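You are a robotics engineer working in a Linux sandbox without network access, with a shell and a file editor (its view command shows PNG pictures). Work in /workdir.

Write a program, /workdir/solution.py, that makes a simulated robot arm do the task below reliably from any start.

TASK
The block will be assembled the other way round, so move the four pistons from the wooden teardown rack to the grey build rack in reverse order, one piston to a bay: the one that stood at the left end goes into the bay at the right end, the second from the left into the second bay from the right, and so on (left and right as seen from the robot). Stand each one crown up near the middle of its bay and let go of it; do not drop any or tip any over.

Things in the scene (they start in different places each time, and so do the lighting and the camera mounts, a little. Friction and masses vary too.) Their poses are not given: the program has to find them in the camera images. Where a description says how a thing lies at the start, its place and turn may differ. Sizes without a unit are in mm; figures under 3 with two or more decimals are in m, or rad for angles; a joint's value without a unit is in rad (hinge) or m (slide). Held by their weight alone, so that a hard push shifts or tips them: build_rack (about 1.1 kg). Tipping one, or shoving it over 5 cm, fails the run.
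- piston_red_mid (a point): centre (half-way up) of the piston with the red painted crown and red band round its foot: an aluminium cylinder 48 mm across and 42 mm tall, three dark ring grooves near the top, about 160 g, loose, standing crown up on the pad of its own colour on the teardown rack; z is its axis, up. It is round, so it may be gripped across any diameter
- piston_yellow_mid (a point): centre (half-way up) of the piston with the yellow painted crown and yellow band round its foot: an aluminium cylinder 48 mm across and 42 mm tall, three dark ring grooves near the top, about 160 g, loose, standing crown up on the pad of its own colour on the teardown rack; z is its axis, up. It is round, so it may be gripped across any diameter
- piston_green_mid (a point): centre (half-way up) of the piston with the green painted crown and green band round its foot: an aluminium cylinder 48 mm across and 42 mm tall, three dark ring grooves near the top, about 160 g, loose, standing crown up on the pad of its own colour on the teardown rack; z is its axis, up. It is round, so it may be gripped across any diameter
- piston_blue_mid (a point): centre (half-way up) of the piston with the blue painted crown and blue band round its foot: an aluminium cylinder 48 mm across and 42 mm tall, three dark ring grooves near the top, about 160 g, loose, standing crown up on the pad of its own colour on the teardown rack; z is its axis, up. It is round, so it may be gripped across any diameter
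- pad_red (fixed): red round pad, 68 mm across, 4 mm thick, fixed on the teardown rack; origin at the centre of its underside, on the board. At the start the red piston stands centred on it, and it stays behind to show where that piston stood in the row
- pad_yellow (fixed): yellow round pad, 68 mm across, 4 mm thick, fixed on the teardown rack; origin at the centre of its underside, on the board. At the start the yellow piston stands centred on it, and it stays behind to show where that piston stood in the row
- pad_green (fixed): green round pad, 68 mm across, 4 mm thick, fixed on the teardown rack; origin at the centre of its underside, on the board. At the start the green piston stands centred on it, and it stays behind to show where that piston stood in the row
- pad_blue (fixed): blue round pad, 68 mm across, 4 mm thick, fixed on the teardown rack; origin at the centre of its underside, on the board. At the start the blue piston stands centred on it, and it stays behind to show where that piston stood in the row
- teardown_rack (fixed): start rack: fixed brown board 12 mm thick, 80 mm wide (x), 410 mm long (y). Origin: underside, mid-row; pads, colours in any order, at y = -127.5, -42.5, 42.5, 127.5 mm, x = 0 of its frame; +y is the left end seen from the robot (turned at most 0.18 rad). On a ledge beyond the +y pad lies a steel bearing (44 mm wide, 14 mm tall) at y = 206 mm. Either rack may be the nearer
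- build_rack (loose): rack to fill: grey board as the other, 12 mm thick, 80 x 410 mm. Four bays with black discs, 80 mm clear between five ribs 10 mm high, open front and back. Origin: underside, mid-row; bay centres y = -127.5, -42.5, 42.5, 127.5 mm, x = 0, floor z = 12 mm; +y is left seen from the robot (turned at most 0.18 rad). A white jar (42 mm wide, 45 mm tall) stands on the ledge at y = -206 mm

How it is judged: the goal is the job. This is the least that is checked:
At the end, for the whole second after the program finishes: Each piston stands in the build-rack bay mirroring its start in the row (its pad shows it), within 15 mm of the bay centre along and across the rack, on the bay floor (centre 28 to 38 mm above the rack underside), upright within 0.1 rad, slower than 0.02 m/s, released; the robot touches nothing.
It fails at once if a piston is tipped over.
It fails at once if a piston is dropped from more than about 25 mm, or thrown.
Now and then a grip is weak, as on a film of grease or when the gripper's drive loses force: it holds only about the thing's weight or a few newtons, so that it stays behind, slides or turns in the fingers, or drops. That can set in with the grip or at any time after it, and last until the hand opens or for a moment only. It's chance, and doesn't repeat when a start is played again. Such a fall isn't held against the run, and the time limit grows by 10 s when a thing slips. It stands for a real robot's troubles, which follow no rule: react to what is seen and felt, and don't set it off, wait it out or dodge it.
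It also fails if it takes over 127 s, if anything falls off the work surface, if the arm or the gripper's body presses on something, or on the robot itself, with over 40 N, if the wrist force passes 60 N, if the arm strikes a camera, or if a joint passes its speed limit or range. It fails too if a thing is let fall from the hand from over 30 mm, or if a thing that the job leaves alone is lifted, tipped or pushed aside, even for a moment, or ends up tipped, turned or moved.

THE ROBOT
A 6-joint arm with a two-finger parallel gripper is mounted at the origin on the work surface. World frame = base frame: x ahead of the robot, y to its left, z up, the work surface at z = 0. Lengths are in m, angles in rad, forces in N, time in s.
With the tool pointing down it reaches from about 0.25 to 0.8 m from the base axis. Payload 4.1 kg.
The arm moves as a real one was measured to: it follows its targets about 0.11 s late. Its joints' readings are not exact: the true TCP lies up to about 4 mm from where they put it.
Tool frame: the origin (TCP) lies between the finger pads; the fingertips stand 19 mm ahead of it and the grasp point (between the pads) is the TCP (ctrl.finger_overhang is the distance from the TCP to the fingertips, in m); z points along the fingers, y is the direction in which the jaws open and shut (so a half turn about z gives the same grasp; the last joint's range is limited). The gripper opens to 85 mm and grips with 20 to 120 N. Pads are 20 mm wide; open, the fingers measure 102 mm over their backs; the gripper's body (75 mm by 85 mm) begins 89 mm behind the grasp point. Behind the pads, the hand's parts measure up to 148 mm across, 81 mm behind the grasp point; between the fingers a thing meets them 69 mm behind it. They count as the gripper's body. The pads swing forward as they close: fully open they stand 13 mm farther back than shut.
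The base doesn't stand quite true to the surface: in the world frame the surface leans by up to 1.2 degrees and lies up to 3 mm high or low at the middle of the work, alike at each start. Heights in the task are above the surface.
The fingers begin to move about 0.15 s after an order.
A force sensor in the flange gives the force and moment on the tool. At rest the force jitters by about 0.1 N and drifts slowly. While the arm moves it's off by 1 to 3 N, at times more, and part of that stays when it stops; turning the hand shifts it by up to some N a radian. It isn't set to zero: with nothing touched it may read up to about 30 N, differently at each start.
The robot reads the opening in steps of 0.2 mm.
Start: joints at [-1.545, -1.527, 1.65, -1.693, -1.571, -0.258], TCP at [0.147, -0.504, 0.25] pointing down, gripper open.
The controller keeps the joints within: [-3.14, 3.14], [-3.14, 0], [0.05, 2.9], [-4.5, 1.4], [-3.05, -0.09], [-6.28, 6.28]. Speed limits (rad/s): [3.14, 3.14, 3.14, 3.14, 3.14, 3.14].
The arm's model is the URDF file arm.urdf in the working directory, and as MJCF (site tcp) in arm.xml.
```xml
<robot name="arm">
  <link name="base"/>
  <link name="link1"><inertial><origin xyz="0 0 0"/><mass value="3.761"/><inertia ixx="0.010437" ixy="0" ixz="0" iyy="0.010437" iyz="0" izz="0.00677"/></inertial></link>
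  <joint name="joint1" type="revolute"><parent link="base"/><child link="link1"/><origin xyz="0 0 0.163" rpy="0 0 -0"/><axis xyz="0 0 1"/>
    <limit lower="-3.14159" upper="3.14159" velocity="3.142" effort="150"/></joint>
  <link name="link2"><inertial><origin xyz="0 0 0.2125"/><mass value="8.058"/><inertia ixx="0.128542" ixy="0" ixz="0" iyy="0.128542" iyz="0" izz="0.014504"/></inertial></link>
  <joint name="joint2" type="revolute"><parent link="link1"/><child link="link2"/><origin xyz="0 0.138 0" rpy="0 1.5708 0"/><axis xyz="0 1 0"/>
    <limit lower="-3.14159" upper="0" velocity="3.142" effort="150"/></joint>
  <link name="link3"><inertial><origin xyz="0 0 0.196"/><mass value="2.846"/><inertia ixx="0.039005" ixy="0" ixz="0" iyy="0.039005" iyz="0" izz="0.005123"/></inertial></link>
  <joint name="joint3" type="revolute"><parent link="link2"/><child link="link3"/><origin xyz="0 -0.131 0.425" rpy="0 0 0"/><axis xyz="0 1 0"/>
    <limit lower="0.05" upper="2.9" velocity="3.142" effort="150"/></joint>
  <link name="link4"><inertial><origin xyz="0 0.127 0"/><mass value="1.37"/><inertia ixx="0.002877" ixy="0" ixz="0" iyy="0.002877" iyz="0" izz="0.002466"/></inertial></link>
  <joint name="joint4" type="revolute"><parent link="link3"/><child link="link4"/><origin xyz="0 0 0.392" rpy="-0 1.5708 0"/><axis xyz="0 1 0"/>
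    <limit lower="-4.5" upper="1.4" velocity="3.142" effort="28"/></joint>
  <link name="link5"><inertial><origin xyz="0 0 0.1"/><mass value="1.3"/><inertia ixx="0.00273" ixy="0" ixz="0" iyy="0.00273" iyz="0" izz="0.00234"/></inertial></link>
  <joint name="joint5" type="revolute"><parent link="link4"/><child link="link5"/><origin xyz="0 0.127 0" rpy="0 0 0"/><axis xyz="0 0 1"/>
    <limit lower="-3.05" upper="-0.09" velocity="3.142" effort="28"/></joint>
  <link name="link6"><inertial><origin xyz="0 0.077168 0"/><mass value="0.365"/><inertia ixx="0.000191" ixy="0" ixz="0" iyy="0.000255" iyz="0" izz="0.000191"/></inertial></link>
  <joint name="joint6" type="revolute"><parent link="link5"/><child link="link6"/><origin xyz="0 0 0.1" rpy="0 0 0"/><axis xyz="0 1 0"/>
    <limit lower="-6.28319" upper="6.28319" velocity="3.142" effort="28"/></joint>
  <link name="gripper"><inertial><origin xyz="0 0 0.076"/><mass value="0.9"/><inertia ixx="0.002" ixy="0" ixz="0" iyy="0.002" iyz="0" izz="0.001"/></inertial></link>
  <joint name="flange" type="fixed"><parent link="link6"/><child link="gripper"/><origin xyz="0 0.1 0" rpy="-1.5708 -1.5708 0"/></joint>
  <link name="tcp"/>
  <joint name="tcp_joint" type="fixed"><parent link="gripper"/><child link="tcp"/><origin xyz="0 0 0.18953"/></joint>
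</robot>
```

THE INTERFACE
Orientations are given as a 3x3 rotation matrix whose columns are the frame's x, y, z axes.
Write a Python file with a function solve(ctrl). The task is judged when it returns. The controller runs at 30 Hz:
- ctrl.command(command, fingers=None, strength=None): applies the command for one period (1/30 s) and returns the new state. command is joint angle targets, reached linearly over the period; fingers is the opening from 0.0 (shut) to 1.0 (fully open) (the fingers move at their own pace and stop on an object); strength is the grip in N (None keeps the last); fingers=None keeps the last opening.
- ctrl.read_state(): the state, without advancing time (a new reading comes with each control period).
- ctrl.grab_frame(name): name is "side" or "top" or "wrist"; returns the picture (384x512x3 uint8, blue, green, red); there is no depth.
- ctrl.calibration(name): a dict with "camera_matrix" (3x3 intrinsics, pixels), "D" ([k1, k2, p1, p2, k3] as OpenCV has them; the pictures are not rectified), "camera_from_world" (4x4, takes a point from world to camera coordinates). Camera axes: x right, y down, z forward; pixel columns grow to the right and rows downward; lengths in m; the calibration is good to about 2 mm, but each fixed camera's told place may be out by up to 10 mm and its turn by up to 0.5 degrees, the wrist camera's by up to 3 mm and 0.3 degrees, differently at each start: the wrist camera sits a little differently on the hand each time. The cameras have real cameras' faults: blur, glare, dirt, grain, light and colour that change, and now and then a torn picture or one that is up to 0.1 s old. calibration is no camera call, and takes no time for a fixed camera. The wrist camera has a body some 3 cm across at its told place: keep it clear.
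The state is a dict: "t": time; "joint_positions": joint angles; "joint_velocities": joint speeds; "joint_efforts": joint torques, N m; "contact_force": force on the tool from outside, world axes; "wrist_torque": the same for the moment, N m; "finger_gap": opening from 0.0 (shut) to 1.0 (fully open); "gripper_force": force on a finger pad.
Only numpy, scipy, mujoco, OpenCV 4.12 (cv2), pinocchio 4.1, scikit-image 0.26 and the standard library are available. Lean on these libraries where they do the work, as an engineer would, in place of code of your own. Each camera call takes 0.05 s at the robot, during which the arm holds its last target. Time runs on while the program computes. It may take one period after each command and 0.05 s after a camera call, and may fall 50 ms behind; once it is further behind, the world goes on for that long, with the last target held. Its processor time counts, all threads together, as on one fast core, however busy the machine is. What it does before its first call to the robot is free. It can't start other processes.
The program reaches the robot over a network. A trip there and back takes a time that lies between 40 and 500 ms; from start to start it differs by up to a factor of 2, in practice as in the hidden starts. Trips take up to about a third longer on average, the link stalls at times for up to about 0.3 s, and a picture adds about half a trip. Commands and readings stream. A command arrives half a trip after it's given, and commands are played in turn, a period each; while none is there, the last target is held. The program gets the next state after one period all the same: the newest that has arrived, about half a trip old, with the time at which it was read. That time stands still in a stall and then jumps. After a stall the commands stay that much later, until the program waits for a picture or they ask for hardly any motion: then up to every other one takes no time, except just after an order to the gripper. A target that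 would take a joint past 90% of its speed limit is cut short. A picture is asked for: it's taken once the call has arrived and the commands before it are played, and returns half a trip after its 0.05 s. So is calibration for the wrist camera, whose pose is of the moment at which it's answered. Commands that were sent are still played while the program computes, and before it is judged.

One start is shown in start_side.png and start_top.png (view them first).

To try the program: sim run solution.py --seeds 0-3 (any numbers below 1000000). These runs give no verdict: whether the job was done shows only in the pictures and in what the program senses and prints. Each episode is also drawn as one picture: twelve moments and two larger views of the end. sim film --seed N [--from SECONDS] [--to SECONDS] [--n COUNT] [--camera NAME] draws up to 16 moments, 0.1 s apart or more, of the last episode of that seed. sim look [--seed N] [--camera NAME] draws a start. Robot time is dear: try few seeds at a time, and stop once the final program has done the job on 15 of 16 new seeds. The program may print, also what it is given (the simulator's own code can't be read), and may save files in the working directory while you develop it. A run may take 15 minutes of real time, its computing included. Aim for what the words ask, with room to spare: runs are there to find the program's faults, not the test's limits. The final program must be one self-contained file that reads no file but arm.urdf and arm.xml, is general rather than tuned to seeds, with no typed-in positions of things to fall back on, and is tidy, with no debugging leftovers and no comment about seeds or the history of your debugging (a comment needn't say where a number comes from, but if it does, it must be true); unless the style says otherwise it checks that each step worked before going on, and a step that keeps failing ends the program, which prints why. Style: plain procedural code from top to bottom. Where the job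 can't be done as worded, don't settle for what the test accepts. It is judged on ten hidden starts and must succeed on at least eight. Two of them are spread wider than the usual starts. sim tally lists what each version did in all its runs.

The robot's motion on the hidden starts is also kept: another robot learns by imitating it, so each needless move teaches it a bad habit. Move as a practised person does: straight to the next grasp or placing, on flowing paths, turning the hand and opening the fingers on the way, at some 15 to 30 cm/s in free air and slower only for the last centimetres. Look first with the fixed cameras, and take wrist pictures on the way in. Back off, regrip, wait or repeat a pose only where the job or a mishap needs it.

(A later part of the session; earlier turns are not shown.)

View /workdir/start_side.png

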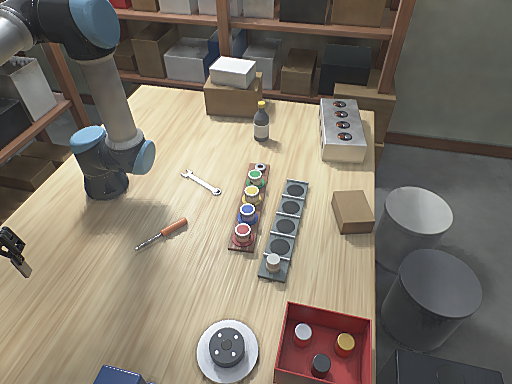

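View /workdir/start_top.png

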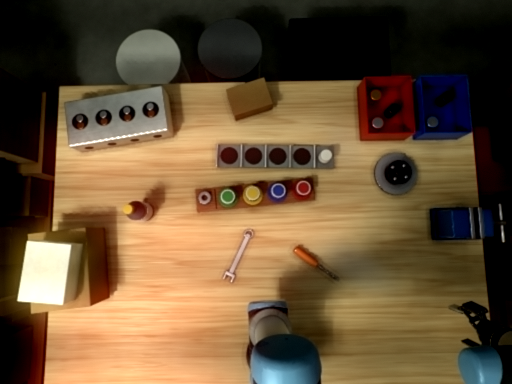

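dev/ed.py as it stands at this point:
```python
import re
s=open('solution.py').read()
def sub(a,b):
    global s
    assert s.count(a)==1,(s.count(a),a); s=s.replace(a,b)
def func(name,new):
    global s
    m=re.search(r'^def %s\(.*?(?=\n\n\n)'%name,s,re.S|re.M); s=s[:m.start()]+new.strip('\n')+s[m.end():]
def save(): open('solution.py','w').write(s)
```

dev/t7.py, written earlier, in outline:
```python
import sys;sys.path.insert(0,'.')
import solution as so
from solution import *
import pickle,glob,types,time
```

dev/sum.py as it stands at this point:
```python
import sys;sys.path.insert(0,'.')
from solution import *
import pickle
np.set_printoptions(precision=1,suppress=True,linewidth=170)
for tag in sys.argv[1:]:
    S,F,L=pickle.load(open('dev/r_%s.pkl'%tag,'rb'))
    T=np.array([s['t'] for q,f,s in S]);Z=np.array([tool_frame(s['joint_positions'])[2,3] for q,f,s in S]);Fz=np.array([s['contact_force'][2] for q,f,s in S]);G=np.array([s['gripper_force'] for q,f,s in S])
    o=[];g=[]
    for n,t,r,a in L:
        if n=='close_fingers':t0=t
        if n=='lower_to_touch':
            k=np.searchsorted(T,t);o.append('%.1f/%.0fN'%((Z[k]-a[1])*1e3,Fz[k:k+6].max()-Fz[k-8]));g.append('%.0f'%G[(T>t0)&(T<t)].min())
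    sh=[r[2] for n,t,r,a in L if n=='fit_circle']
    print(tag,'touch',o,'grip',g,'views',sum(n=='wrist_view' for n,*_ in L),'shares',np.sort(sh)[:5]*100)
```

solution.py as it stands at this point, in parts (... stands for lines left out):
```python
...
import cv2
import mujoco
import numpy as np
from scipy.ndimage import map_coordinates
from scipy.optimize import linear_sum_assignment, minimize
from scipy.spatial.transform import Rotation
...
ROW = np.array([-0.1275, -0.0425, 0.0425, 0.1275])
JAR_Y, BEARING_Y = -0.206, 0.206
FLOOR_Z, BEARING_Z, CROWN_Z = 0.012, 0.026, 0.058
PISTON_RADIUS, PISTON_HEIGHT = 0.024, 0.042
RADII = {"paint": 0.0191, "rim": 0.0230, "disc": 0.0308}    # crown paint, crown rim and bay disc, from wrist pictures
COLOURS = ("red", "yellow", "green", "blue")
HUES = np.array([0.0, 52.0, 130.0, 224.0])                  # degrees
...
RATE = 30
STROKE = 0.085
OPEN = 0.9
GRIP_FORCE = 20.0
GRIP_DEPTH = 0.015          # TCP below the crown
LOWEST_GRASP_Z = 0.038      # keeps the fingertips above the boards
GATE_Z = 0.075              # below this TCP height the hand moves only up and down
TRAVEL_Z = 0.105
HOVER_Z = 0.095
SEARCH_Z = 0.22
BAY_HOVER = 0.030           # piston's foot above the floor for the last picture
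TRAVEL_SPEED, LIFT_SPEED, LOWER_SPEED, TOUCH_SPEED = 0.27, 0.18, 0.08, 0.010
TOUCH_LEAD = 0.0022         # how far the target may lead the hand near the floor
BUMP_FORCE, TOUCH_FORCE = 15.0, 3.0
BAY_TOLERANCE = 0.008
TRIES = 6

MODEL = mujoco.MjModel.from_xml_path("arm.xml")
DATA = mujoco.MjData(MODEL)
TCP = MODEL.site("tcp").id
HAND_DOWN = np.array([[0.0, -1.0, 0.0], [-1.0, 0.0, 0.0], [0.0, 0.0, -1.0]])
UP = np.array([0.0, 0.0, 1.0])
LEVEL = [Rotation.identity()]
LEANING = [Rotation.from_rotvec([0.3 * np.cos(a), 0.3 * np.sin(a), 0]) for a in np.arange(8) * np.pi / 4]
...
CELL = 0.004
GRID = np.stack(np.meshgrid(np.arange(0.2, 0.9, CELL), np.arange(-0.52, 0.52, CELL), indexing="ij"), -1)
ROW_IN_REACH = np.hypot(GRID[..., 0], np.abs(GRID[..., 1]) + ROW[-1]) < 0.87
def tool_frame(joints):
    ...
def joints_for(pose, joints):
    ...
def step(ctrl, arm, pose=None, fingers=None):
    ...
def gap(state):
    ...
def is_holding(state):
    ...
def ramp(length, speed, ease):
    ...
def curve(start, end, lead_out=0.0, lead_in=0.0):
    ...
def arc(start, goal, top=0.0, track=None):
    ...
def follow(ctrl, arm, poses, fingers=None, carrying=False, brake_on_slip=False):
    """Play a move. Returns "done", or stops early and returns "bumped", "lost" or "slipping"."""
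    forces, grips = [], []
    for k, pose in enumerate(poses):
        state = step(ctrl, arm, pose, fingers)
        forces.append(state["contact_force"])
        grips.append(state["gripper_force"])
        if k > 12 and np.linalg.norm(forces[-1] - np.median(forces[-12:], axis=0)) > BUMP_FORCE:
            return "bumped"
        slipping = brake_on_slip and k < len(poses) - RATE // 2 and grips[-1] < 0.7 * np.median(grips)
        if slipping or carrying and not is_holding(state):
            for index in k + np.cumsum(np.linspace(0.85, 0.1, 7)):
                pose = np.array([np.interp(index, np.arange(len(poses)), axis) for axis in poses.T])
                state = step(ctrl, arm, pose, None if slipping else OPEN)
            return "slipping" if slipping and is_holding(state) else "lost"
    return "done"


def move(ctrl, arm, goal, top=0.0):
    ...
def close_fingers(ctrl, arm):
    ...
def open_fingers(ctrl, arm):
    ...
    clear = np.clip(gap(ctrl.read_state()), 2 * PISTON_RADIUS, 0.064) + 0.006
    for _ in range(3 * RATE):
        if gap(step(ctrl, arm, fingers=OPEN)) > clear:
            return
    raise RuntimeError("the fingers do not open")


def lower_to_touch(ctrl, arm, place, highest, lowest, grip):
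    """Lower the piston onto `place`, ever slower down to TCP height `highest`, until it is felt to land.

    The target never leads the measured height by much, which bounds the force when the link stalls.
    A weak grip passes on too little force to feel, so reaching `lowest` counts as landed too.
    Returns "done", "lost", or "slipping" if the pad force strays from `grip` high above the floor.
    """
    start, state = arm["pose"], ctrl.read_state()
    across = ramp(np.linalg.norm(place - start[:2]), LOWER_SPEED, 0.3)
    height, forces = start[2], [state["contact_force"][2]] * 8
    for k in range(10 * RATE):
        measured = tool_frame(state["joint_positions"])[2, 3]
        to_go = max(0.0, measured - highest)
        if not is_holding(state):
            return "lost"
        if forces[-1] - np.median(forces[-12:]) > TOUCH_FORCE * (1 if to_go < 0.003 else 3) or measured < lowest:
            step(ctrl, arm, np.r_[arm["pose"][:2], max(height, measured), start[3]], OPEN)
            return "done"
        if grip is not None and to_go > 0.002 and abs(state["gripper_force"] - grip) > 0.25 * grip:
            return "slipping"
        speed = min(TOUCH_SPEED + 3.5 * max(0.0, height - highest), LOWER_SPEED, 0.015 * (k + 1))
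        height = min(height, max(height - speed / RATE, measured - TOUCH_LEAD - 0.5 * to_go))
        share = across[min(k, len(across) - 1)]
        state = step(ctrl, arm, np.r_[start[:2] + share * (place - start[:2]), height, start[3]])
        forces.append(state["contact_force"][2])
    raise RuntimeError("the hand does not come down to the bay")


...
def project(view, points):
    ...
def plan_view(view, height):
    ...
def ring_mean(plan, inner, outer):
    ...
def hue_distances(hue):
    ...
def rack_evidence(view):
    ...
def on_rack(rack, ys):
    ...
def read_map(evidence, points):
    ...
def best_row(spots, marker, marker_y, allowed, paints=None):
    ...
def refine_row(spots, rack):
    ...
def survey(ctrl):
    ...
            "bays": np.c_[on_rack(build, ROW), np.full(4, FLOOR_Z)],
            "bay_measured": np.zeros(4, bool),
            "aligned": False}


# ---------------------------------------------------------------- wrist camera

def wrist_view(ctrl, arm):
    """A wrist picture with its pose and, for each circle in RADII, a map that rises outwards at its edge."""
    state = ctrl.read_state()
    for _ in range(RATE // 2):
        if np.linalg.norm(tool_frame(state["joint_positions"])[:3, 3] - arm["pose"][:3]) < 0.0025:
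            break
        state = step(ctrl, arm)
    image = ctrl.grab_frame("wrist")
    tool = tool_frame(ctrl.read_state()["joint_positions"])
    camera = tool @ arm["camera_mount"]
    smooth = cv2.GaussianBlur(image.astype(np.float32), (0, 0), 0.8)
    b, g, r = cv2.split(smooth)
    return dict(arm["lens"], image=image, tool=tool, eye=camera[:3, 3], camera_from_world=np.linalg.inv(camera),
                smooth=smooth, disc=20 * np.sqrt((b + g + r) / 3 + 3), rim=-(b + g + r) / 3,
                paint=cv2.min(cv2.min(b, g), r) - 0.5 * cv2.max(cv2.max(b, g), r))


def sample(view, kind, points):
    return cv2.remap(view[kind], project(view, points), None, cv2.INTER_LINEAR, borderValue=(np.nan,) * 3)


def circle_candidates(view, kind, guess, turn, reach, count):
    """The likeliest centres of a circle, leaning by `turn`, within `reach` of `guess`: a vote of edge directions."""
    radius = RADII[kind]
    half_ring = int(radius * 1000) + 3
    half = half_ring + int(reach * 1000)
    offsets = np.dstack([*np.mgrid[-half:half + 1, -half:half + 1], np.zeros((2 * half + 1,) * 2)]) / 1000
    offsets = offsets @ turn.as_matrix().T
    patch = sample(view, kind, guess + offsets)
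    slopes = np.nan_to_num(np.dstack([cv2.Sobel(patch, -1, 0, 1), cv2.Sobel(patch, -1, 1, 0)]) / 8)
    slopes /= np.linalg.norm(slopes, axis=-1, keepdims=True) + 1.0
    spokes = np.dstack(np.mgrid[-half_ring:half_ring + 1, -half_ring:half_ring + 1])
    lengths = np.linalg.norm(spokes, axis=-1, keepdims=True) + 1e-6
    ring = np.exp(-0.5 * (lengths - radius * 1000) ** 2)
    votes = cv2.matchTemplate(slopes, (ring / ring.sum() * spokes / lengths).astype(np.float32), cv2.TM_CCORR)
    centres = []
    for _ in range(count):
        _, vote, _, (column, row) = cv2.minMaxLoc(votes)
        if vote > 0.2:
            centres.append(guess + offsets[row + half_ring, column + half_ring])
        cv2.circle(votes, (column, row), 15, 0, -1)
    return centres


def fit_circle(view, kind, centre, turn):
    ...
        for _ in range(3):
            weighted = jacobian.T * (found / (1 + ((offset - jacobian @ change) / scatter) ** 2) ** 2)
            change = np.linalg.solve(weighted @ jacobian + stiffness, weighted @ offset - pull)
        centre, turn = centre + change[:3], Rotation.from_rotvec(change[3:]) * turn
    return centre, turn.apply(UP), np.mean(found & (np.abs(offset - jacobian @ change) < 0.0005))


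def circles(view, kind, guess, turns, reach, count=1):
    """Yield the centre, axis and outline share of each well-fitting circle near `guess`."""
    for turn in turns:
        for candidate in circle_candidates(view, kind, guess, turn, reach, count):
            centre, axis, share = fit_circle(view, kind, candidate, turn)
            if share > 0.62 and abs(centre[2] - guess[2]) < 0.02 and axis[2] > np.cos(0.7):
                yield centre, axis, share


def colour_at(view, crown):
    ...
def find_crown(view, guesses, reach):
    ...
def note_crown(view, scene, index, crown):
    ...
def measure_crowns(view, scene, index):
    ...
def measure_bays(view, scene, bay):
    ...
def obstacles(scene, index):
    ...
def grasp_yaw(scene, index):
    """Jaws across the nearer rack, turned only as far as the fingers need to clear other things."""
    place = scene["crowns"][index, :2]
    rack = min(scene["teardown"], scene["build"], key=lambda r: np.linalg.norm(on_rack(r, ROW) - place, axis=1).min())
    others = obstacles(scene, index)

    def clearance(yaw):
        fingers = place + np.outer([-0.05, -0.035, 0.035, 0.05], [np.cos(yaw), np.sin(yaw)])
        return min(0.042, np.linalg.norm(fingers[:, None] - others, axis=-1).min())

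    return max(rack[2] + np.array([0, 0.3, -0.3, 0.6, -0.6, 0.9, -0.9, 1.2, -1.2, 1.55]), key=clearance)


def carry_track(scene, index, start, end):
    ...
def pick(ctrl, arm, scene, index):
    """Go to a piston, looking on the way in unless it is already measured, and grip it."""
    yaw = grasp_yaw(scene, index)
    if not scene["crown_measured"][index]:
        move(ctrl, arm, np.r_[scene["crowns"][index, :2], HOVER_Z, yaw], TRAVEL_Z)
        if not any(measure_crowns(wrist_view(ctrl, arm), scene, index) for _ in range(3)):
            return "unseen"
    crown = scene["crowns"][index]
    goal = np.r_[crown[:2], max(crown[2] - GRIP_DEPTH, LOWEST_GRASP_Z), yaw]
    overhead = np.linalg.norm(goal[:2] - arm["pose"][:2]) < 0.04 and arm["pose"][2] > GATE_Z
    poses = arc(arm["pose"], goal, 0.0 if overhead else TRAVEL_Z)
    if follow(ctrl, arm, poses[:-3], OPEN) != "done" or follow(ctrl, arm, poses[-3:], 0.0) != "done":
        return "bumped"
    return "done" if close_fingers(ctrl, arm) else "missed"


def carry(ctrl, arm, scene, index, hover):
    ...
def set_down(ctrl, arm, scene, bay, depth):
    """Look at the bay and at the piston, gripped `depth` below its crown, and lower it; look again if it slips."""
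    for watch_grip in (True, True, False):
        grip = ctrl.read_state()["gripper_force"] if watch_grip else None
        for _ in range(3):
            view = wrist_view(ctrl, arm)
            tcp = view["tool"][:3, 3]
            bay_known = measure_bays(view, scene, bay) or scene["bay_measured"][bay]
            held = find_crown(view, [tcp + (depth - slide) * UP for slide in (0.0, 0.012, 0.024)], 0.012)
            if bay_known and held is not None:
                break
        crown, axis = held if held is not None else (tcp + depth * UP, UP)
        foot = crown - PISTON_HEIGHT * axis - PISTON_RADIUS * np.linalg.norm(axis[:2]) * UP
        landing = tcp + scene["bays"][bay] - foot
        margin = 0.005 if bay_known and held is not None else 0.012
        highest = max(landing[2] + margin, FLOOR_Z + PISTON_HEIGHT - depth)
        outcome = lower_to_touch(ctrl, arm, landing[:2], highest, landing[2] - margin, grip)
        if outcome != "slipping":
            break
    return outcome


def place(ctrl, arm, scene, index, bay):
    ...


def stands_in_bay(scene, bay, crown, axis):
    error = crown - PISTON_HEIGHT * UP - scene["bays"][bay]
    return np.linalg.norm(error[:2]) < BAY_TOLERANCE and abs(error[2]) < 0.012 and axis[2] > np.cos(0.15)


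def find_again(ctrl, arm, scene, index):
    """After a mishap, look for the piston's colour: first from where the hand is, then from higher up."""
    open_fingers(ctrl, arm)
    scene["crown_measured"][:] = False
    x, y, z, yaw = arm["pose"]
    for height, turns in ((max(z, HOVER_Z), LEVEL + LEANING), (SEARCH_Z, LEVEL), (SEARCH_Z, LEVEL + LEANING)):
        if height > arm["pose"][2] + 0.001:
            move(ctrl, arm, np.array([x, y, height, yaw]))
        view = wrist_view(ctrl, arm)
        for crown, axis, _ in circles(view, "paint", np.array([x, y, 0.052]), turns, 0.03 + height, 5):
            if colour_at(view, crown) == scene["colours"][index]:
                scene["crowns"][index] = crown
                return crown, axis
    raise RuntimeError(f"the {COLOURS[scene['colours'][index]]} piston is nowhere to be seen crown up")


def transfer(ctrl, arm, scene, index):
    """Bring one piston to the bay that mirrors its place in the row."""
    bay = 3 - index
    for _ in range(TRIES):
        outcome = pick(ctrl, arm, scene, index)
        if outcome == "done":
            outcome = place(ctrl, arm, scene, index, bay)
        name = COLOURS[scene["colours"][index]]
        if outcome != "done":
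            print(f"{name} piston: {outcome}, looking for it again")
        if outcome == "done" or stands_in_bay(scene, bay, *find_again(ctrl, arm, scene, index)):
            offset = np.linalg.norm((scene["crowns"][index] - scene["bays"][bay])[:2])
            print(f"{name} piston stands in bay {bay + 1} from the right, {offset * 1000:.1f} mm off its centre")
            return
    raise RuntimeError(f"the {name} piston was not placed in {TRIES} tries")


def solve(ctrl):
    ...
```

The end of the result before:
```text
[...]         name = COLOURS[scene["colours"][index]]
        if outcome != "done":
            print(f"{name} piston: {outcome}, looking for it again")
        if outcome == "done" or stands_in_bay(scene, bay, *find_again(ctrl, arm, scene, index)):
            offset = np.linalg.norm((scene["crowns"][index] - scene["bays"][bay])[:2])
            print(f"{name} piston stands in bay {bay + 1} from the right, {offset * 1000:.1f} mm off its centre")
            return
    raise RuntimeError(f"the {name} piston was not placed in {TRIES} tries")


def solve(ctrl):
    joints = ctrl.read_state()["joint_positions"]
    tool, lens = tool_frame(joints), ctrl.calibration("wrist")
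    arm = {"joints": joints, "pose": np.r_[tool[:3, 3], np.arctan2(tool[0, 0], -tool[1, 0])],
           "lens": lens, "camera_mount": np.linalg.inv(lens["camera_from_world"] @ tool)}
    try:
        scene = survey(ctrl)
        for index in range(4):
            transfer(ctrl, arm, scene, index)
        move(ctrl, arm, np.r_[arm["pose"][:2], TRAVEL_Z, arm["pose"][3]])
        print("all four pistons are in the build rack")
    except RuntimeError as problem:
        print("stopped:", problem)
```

```bash
cd /workdir; python3 - <<'E'
import sys;sys.path.insert(0,'dev')
from ed import *
sub("BAY_HOVER = 0.030           # piston's foot above the floor for the last picture","BAY_HOVER = 0.040           # foot above the floor for the last picture; the fingertips clear a fallen piston")
sub('''                state = step(ctrl, arm, pose, None if''','''                pose[2] = max(pose[2], arm["pose"][2])
                state = step(ctrl, arm, pose, None if''')
sub('''grip = ctrl.read_state()["gripper_force"] if''','''grip = max(GRIP_FORCE, ctrl.read_state()["gripper_force"]) if''')
func('find_again','''
def search_view(view, place, reach, colour):
    """Centre and axis of the crown of the given colour within `reach` of `place`, or None."""
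    for spot in circle_candidates(view, "paint", np.r_[place, FLOOR_Z + PISTON_HEIGHT], LEVEL[0], reach, 12):
        seen = find_crown(view, [spot], 0.012) if colour_at(view, spot) == colour else None
        if seen is not None and colour_at(view, seen[0]) == colour:
            return seen
    return None


def find_again(ctrl, arm, scene, index):
    """After a mishap, look for the piston: first from where the hand is, then from higher up."""
    open_fingers(ctrl, arm)
    scene["crown_measured"][:] = False
    x, y, z, yaw = arm["pose"]
    for height in (max(z, HOVER_Z), SEARCH_Z):
        if height > z + 0.001:
            move(ctrl, arm, np.array([x, y, height, yaw]))
        for _ in range(2):
            seen = search_view(wrist_view(ctrl, arm), [x, y], 0.05 + height, scene["colours"][index])
            if seen is not None:
                scene["crowns"][index] = seen[0]
                return seen
    raise RuntimeError(f"the {COLOURS[scene['colours'][index]]} piston is nowhere to be seen crown up")
''')
sub("def circles(view, kind, guess, turns, reach, count=1):","def circles(view, kind, guess, turns, reach):")
sub("circle_candidates(view, kind, guess, turn, reach, count):\n            centre","circle_candidates(view, kind, guess, turn, reach, 1):\n            centre")
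sub('''def lower_to_touch(ctrl, arm, place, highest''','''def lower_to_touch(ctrl, arm, spot, highest''')
sub("onto `place`, ever","onto `spot`, ever")
sub("np.linalg.norm(place - start[:2])","np.linalg.norm(spot - start[:2])")
sub("share * (place - start[:2])","share * (spot - start[:2])")
sub('''    place = scene["crowns"][index, :2]
''','''    spot = scene["crowns"][index, :2]
''')
sub("on_rack(r, ROW) - place","on_rack(r, ROW) - spot");sub("fingers = place +","fingers = spot +")
sub("def search_view(view, place,","def search_view(view, middle,");sub("`reach` of `place`","`reach` of `middle`");sub("np.r_[place, FLOOR_Z","np.r_[middle, FLOOR_Z")
save()
E
cat > dev/t10.py <<'E'
import sys;sys.path.insert(0,'dev')
from t7 import *
for tag,ks in(('40650',(1,2,6,7,10)),('60383',(6,7,10))):
  S,F,L=pickle.load(open('dev/r_%s.pkl'%tag,'rb'));V=[r for n,t,r,a in L if n=='wrist_view']
  for k in ks:
    v=mk(V[k])
    for c in range(4):
        t=time.time();r=search_view(v,v['tool'][:2,3],.155,c)
        if r:print(tag,k,COLOURS[c],r[0]*1e3,r[1][:2]*100,'%.2fs'%(time.time()-t))
E
python3 dev/t10.py; sim run solution.py --seeds 100-103
```

```text
40650 1 red [512.6  39.7  47.2] [23.5 -3.2] 0.19s
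40650 2 red [513.   39.2  45.8] [23.   2.5] 0.17s
40650 6 blue [431.5 -50.1  59.3] [ 2.  22.8] 0.17s
40650 7 blue [431.4 -51.3  59.3] [ 2.3 23.3] 0.18s
40650 10 yellow [668.4 120.1  59.1] [ 0. -0.] 0.09s
40650 10 green [665.9 205.3  58.6] [-0. -0.] 0.18s
60383 6 green [625.8 122.3  43.4] [  1.7 -12.2] 0.17s
60383 6 blue [640.2  17.4  60.8] [-0. -0.] 0.09s
60383 7 blue [642.   17.6  58.6] [-0. -0.] 0.09s
60383 10 red [469.6 122.5  45.5] [-0.1 -0. ] 0.09s
60383 10 green [625.8 113.3  56.9] [-0. -0.] 0.09s
seed 100: ran (29.28 s, 0.57 s of it while the program computed)
  peaks (forces smoothed over 0.04 s; joint_speed as a share of its limit): {'wrist_N': 15.27, 'joint_speed': 0.27}
  printed:
    green piston stands in bay 4 from the right, 0.6 mm off its centre
    red piston stands in bay 3 from the right, 0.8 mm off its centre
    yellow piston stands in bay 2 from the right, 0.6 mm off its centre
    blue piston stands in bay 1 from the right, 0.2 mm off its centre
    all four pistons are in the build rack
seed 101: ran (29.56 s, 0.54 s of it while the program computed)
  peaks (forces smoothed over 0.04 s; joint_speed as a share of its limit): {'wrist_N': 16.1, 'joint_speed': 0.24}
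  printed:
    blue piston stands in bay 4 from the right, 0.3 mm off its centre
    yellow piston stands in bay 3 from the right, 0.1 mm off its centre
    green piston stands in bay 2 from the right, 0.2 mm off its centre
    red piston stands in bay 1 from the right, 0.2 mm off its centre
    all four pistons are in the build rack
seed 102: ran (29.51 s, 0.43 s of it while the program computed)
  peaks (forces smoothed over 0.04 s; joint_speed as a share of its limit): {'wrist_N': 12.18, 'joint_speed': 0.25}
  printed:
    red piston stands in bay 4 from the right, 0.3 mm off its centre
    yellow piston stands in bay 3 from the right, 0.4 mm off its centre
    blue piston stands in bay 2 from the right, 0.8 mm off its centre
    green piston stands in bay 1 from the right, 0.1 mm off its centre
    all four pistons are in the build rack
seed 103: ran (29.79 s, 0.47 s of it while the program computed)
  peaks (forces smoothed over 0.04 s; joint_speed as a share of its limit): {'wrist_N': 19.96, 'joint_speed': 0.25}
  printed:
    red piston stands in bay 4 from the right, 0.3 mm off its centre
    blue piston stands in bay 3 from the right, 0.1 mm off its centre
    yellow piston stands in bay 2 from the right, 0.6 mm off its centre
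    green piston stands in bay 1 from the right, 0.2 mm off its centre
    all four pistons are in the build rack
seed 100 drawn, picture: /workdir/pics/film_23_100.png
seed 101 drawn, picture: /workdir/pics/film_23_101.png
seed 102 drawn, picture: /workdir/pics/film_23_102.png
seed 103 drawn, picture: /workdir/pics/film_23_103.png
4 run
```

```bash
cd /workdir; sim run solution.py --seeds 104-109 | grep -v drawn
```

```text
seed 104: ran (28.53 s, 0.34 s of it while the program computed)
  peaks (forces smoothed over 0.04 s; joint_speed as a share of its limit): {'wrist_N': 15.88, 'joint_speed': 0.25}
  printed:
    yellow piston stands in bay 4 from the right, 0.4 mm off its centre
    red piston stands in bay 3 from the right, 0.3 mm off its centre
    green piston stands in bay 2 from the right, 0.4 mm off its centre
    blue piston stands in bay 1 from the right, 0.1 mm off its centre
    all four pistons are in the build rack
seed 105: ran (31.42 s, 0.36 s of it while the program computed)
  peaks (forces smoothed over 0.04 s; joint_speed as a share of its limit): {'wrist_N': 15.5, 'joint_speed': 0.24}
  printed:
    blue piston stands in bay 4 from the right, 0.6 mm off its centre
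    red piston stands in bay 3 from the right, 0.4 mm off its centre
    green piston stands in bay 2 from the right, 0.1 mm off its centre
    yellow piston stands in bay 1 from the right, 0.3 mm off its centre
    all four pistons are in the build rack
seed 106: ran (37.71 s, 0.45 s of it while the program computed)
  peaks (forces smoothed over 0.04 s; joint_speed as a share of its limit): {'wrist_N': 19.76, 'joint_speed': 0.24}
  printed:
    yellow piston stands in bay 4 from the right, 0.6 mm off its centre
    red piston: lost, looking for it again
    red piston stands in bay 3 from the right, 0.3 mm off its centre
    blue piston stands in bay 2 from the right, 0.1 mm off its centre
    green piston: lost, looking for it again
    green piston stands in bay 1 from the right, 0.1 mm off its centre
    all four pistons are in the build rack
seed 107: ran (28.92 s, 0.35 s of it while the program computed)
  peaks (forces smoothed over 0.04 s; joint_speed as a share of its limit): {'wrist_N': 14.68, 'joint_speed': 0.23}
  printed:
    green piston stands in bay 4 from the right, 0.7 mm off its centre
    blue piston stands in bay 3 from the right, 1.0 mm off its centre
    yellow piston stands in bay 2 from the right, 0.7 mm off its centre
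    red piston stands in bay 1 from the right, 0.3 mm off its centre
    all four pistons are in the build rack
seed 108: ran (29.62 s, 0.35 s of it while the program computed)
  peaks (forces smoothed over 0.04 s; joint_speed as a share of its limit): {'wrist_N': 17.52, 'joint_speed': 0.25}
  printed:
    red piston stands in bay 4 from the right, 0.5 mm off its centre
    blue piston stands in bay 3 from the right, 0.6 mm off its centre
    green piston stands in bay 2 from the right, 0.5 mm off its centre
    yellow piston stands in bay 1 from the right, 0.1 mm off its centre
    all four pistons are in the build rack
seed 109: ran (33.61 s, 0.34 s of it while the program computed)
  peaks (forces smoothed over 0.04 s; joint_speed as a share of its limit): {'wrist_N': 32.81, 'joint_speed': 0.25}
  printed:
    green piston stands in bay 4 from the right, 0.3 mm off its centre
    yellow piston stands in bay 3 from the right, 0.9 mm off its centre
    red piston stands in bay 2 from the right, 0.2 mm off its centre
    blue piston stands in bay 1 from the right, 0.2 mm off its centre
    all four pistons are in the build rack
6 run
```

```bash
cd /workdir; sim run solution.py --seeds 110-115 | grep -v drawn; python3 -c "
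import cv2,glob,numpy as np
I=[]
for s in range(100,116):
    im=cv2.imread(glob.glob('pics/film_*_%d.png'%s)[-1])[675:]
    a=cv2.resize(im[:,:600],(267,200));b=cv2.resize(im[130:290,780:1020],(300,200),interpolation=cv2.INTER_CUBIC)
    x=np.hstack([a,b]);cv2.putText(x,str(s),(4,18),0,.6,(0,0,255),2);I.append(x)
I+=[I[0]*0]*2
cv2.imwrite('dev/a.png',np.vstack([np.hstack(I[i:i+3]) for i in range(0,18,3)]))"; ls pics | grep _106
```

View /workdir/dev/a.png

```text
seed 110: ran (29.7 s, 0.33 s of it while the program computed)
  peaks (forces smoothed over 0.04 s; joint_speed as a share of its limit): {'wrist_N': 26.16, 'joint_speed': 0.24}
  printed:
    red piston stands in bay 4 from the right, 0.3 mm off its centre
    yellow piston stands in bay 3 from the right, 0.3 mm off its centre
    green piston stands in bay 2 from the right, 0.4 mm off its centre
    blue piston stands in bay 1 from the right, 0.1 mm off its centre
    all four pistons are in the build rack
seed 111: ran (31.8 s, 0.34 s of it while the program computed)
  peaks (forces smoothed over 0.04 s; joint_speed as a share of its limit): {'wrist_N': 14.05, 'joint_speed': 0.27}
  printed:
    green piston stands in bay 4 from the right, 0.1 mm off its centre
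    yellow piston stands in bay 3 from the right, 0.9 mm off its centre
    blue piston stands in bay 2 from the right, 0.6 mm off its centre
    red piston stands in bay 1 from the right, 0.1 mm off its centre
    all four pistons are in the build rack
seed 112: ran (31.02 s, 0.35 s of it while the program computed)
  peaks (forces smoothed over 0.04 s; joint_speed as a share of its limit): {'wrist_N': 10.19, 'joint_speed': 0.28}
  printed:
    green piston stands in bay 4 from the right, 0.4 mm off its centre
    blue piston stands in bay 3 from the right, 0.5 mm off its centre
    red piston stands in bay 2 from the right, 0.1 mm off its centre
    yellow piston stands in bay 1 from the right, 0.2 mm off its centre
    all four pistons are in the build rack
seed 113: ran (30.27 s, 0.35 s of it while the program computed)
  peaks (forces smoothed over 0.04 s; joint_speed as a share of its limit): {'wrist_N': 9.79, 'joint_speed': 0.26}
  printed:
    yellow piston stands in bay 4 from the right, 0.5 mm off its centre
    green piston stands in bay 3 from the right, 0.3 mm off its centre
    blue piston stands in bay 2 from the right, 0.3 mm off its centre
    red piston stands in bay 1 from the right, 0.1 mm off its centre
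    all four pistons are in the build rack
seed 114: ran (31.17 s, 0.32 s of it while the program computed)
  peaks (forces smoothed over 0.04 s; joint_speed as a share of its limit): {'wrist_N': 23.09, 'joint_speed': 0.25}
  printed:
    green piston stands in bay 4 from the right, 0.4 mm off its centre
    yellow piston stands in bay 3 from the right, 0.9 mm off its centre
    blue piston stands in bay 2 from the right, 0.3 mm off its centre
    red piston stands in bay 1 from the right, 0.0 mm off its centre
    all four pistons are in the build rack
seed 115: ran (30.67 s, 0.33 s of it while the program computed)
  peaks (forces smoothed over 0.04 s; joint_speed as a share of its limit): {'wrist_N': 16.05, 'joint_speed': 0.24}
  printed:
    blue piston stands in bay 4 from the right, 0.3 mm off its centre
    yellow piston stands in bay 3 from the right, 0.4 mm off its centre
    red piston stands in bay 2 from the right, 0.3 mm off its centre
    green piston stands in bay 1 from the right, 0.2 mm off its centre
    all four pistons are in the build rack
6 run
film_29_106.png
```

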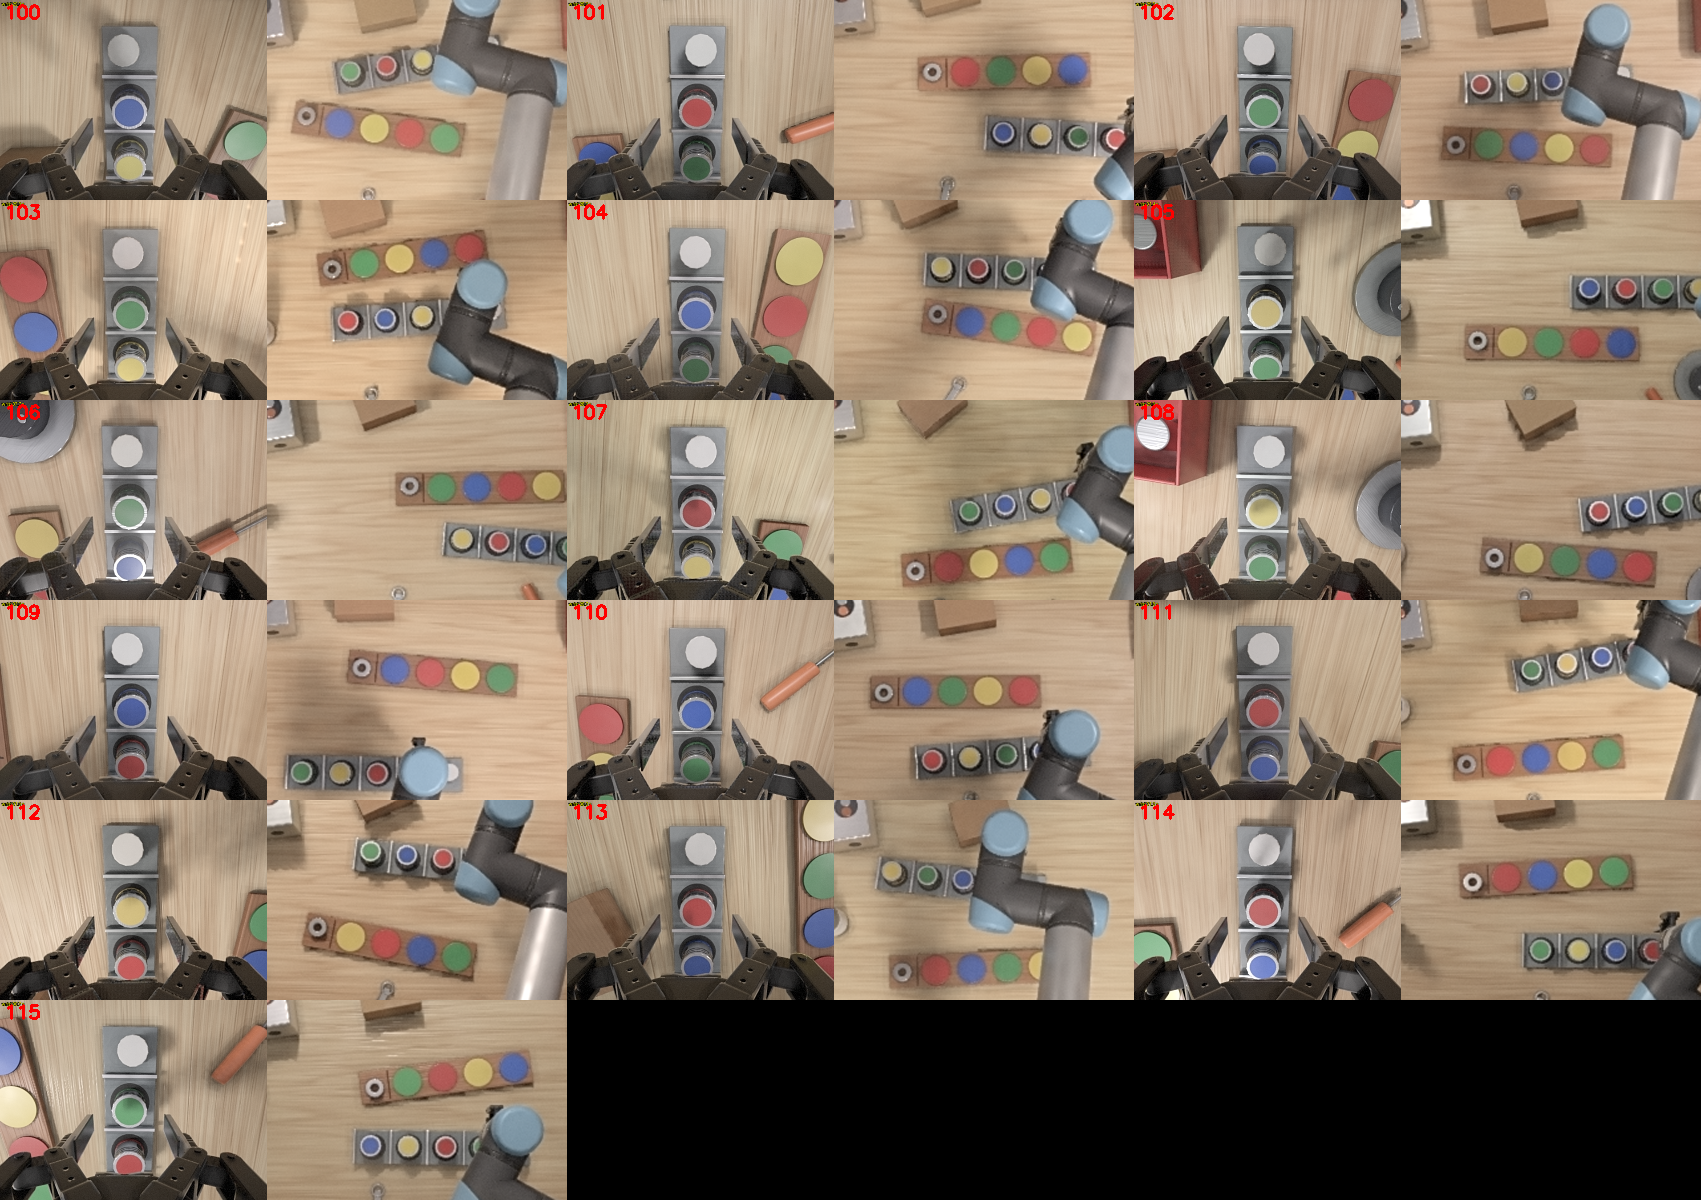

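```bash
cd /workdir; sim film --seed 106 --from 11 --to 15.5 --n 16 --camera wrist; sim film --seed 106 --from 27.5 --to 32 --n 16 --camera wrist; sim tally; python3 -c "
import cv2,glob,numpy as np
cv2.imwrite('dev/a.png',np.hstack([cv2.imread(f) for f in sorted(glob.glob('pics/part_*_106.png'))]))"; rm -rf __pycache__
```

View /workdir/dev/a.png

```text
picture: /workdir/pics/part_2_106.png
picture: /workdir/pics/part_3_106.png
version 1, dev/probe.py: 2 runs, on seeds 0-1; peak wrist force 0 N, highest fall 0 mm, largest shift of a thing to be left alone 0 mm
version 2, dev/probe2.py: 2 runs, on seeds 0-1; peak wrist force 2 N, highest fall 0 mm, largest shift of a thing to be left alone 0 mm
version 3, dev/run.py: 2 runs, on seeds 0-1; peak wrist force 28 N, highest fall 9 mm, largest shift of a thing to be left alone 0 mm
version 4, dev/run.py: 6 runs, on seeds 2-7; peak wrist force 63 N, highest fall 14 mm, largest shift of a thing to be left alone 0 mm
version 5, dev/run.py: 1 runs, on seeds 5; peak wrist force 28 N, highest fall 0 mm, largest shift of a thing to be left alone 0 mm
version 6, dev/run.py: 4 runs, on seeds 6-9; peak wrist force 42 N, highest fall 0 mm, largest shift of a thing to be left alone 0 mm
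version 7, dev/lean.py: 1 runs, on seeds 3; peak wrist force 4 N, highest fall 0 mm, largest shift of a thing to be left alone 0 mm
version 8, dev/lean.py: 1 runs, on seeds 3; peak wrist force 21 N, highest fall 2 mm, largest shift of a thing to be left alone 0 mm
version 9, solution.py as it stands: 16 runs, on seeds 100-115; peak wrist force 33 N, highest fall 0 mm, largest shift of a thing to be left alone 0 mm
```

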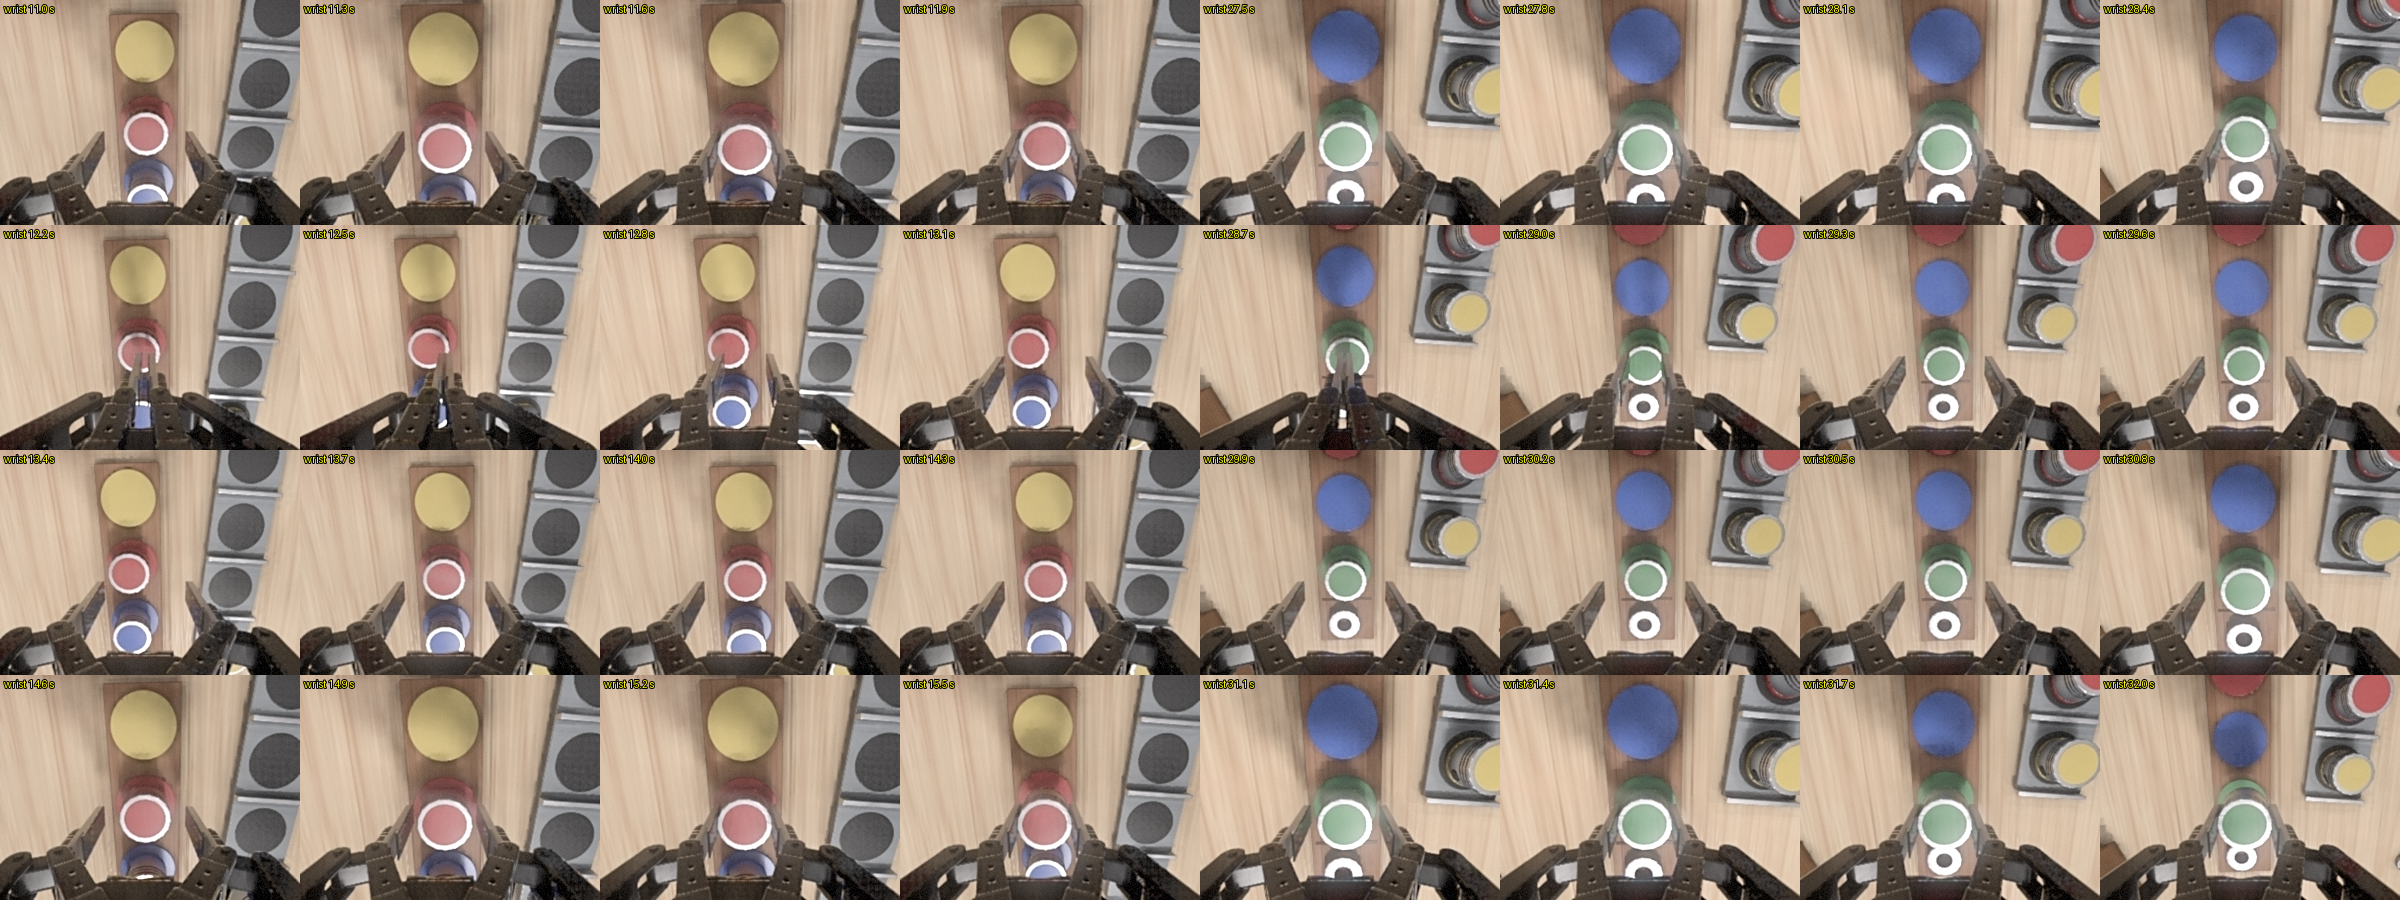

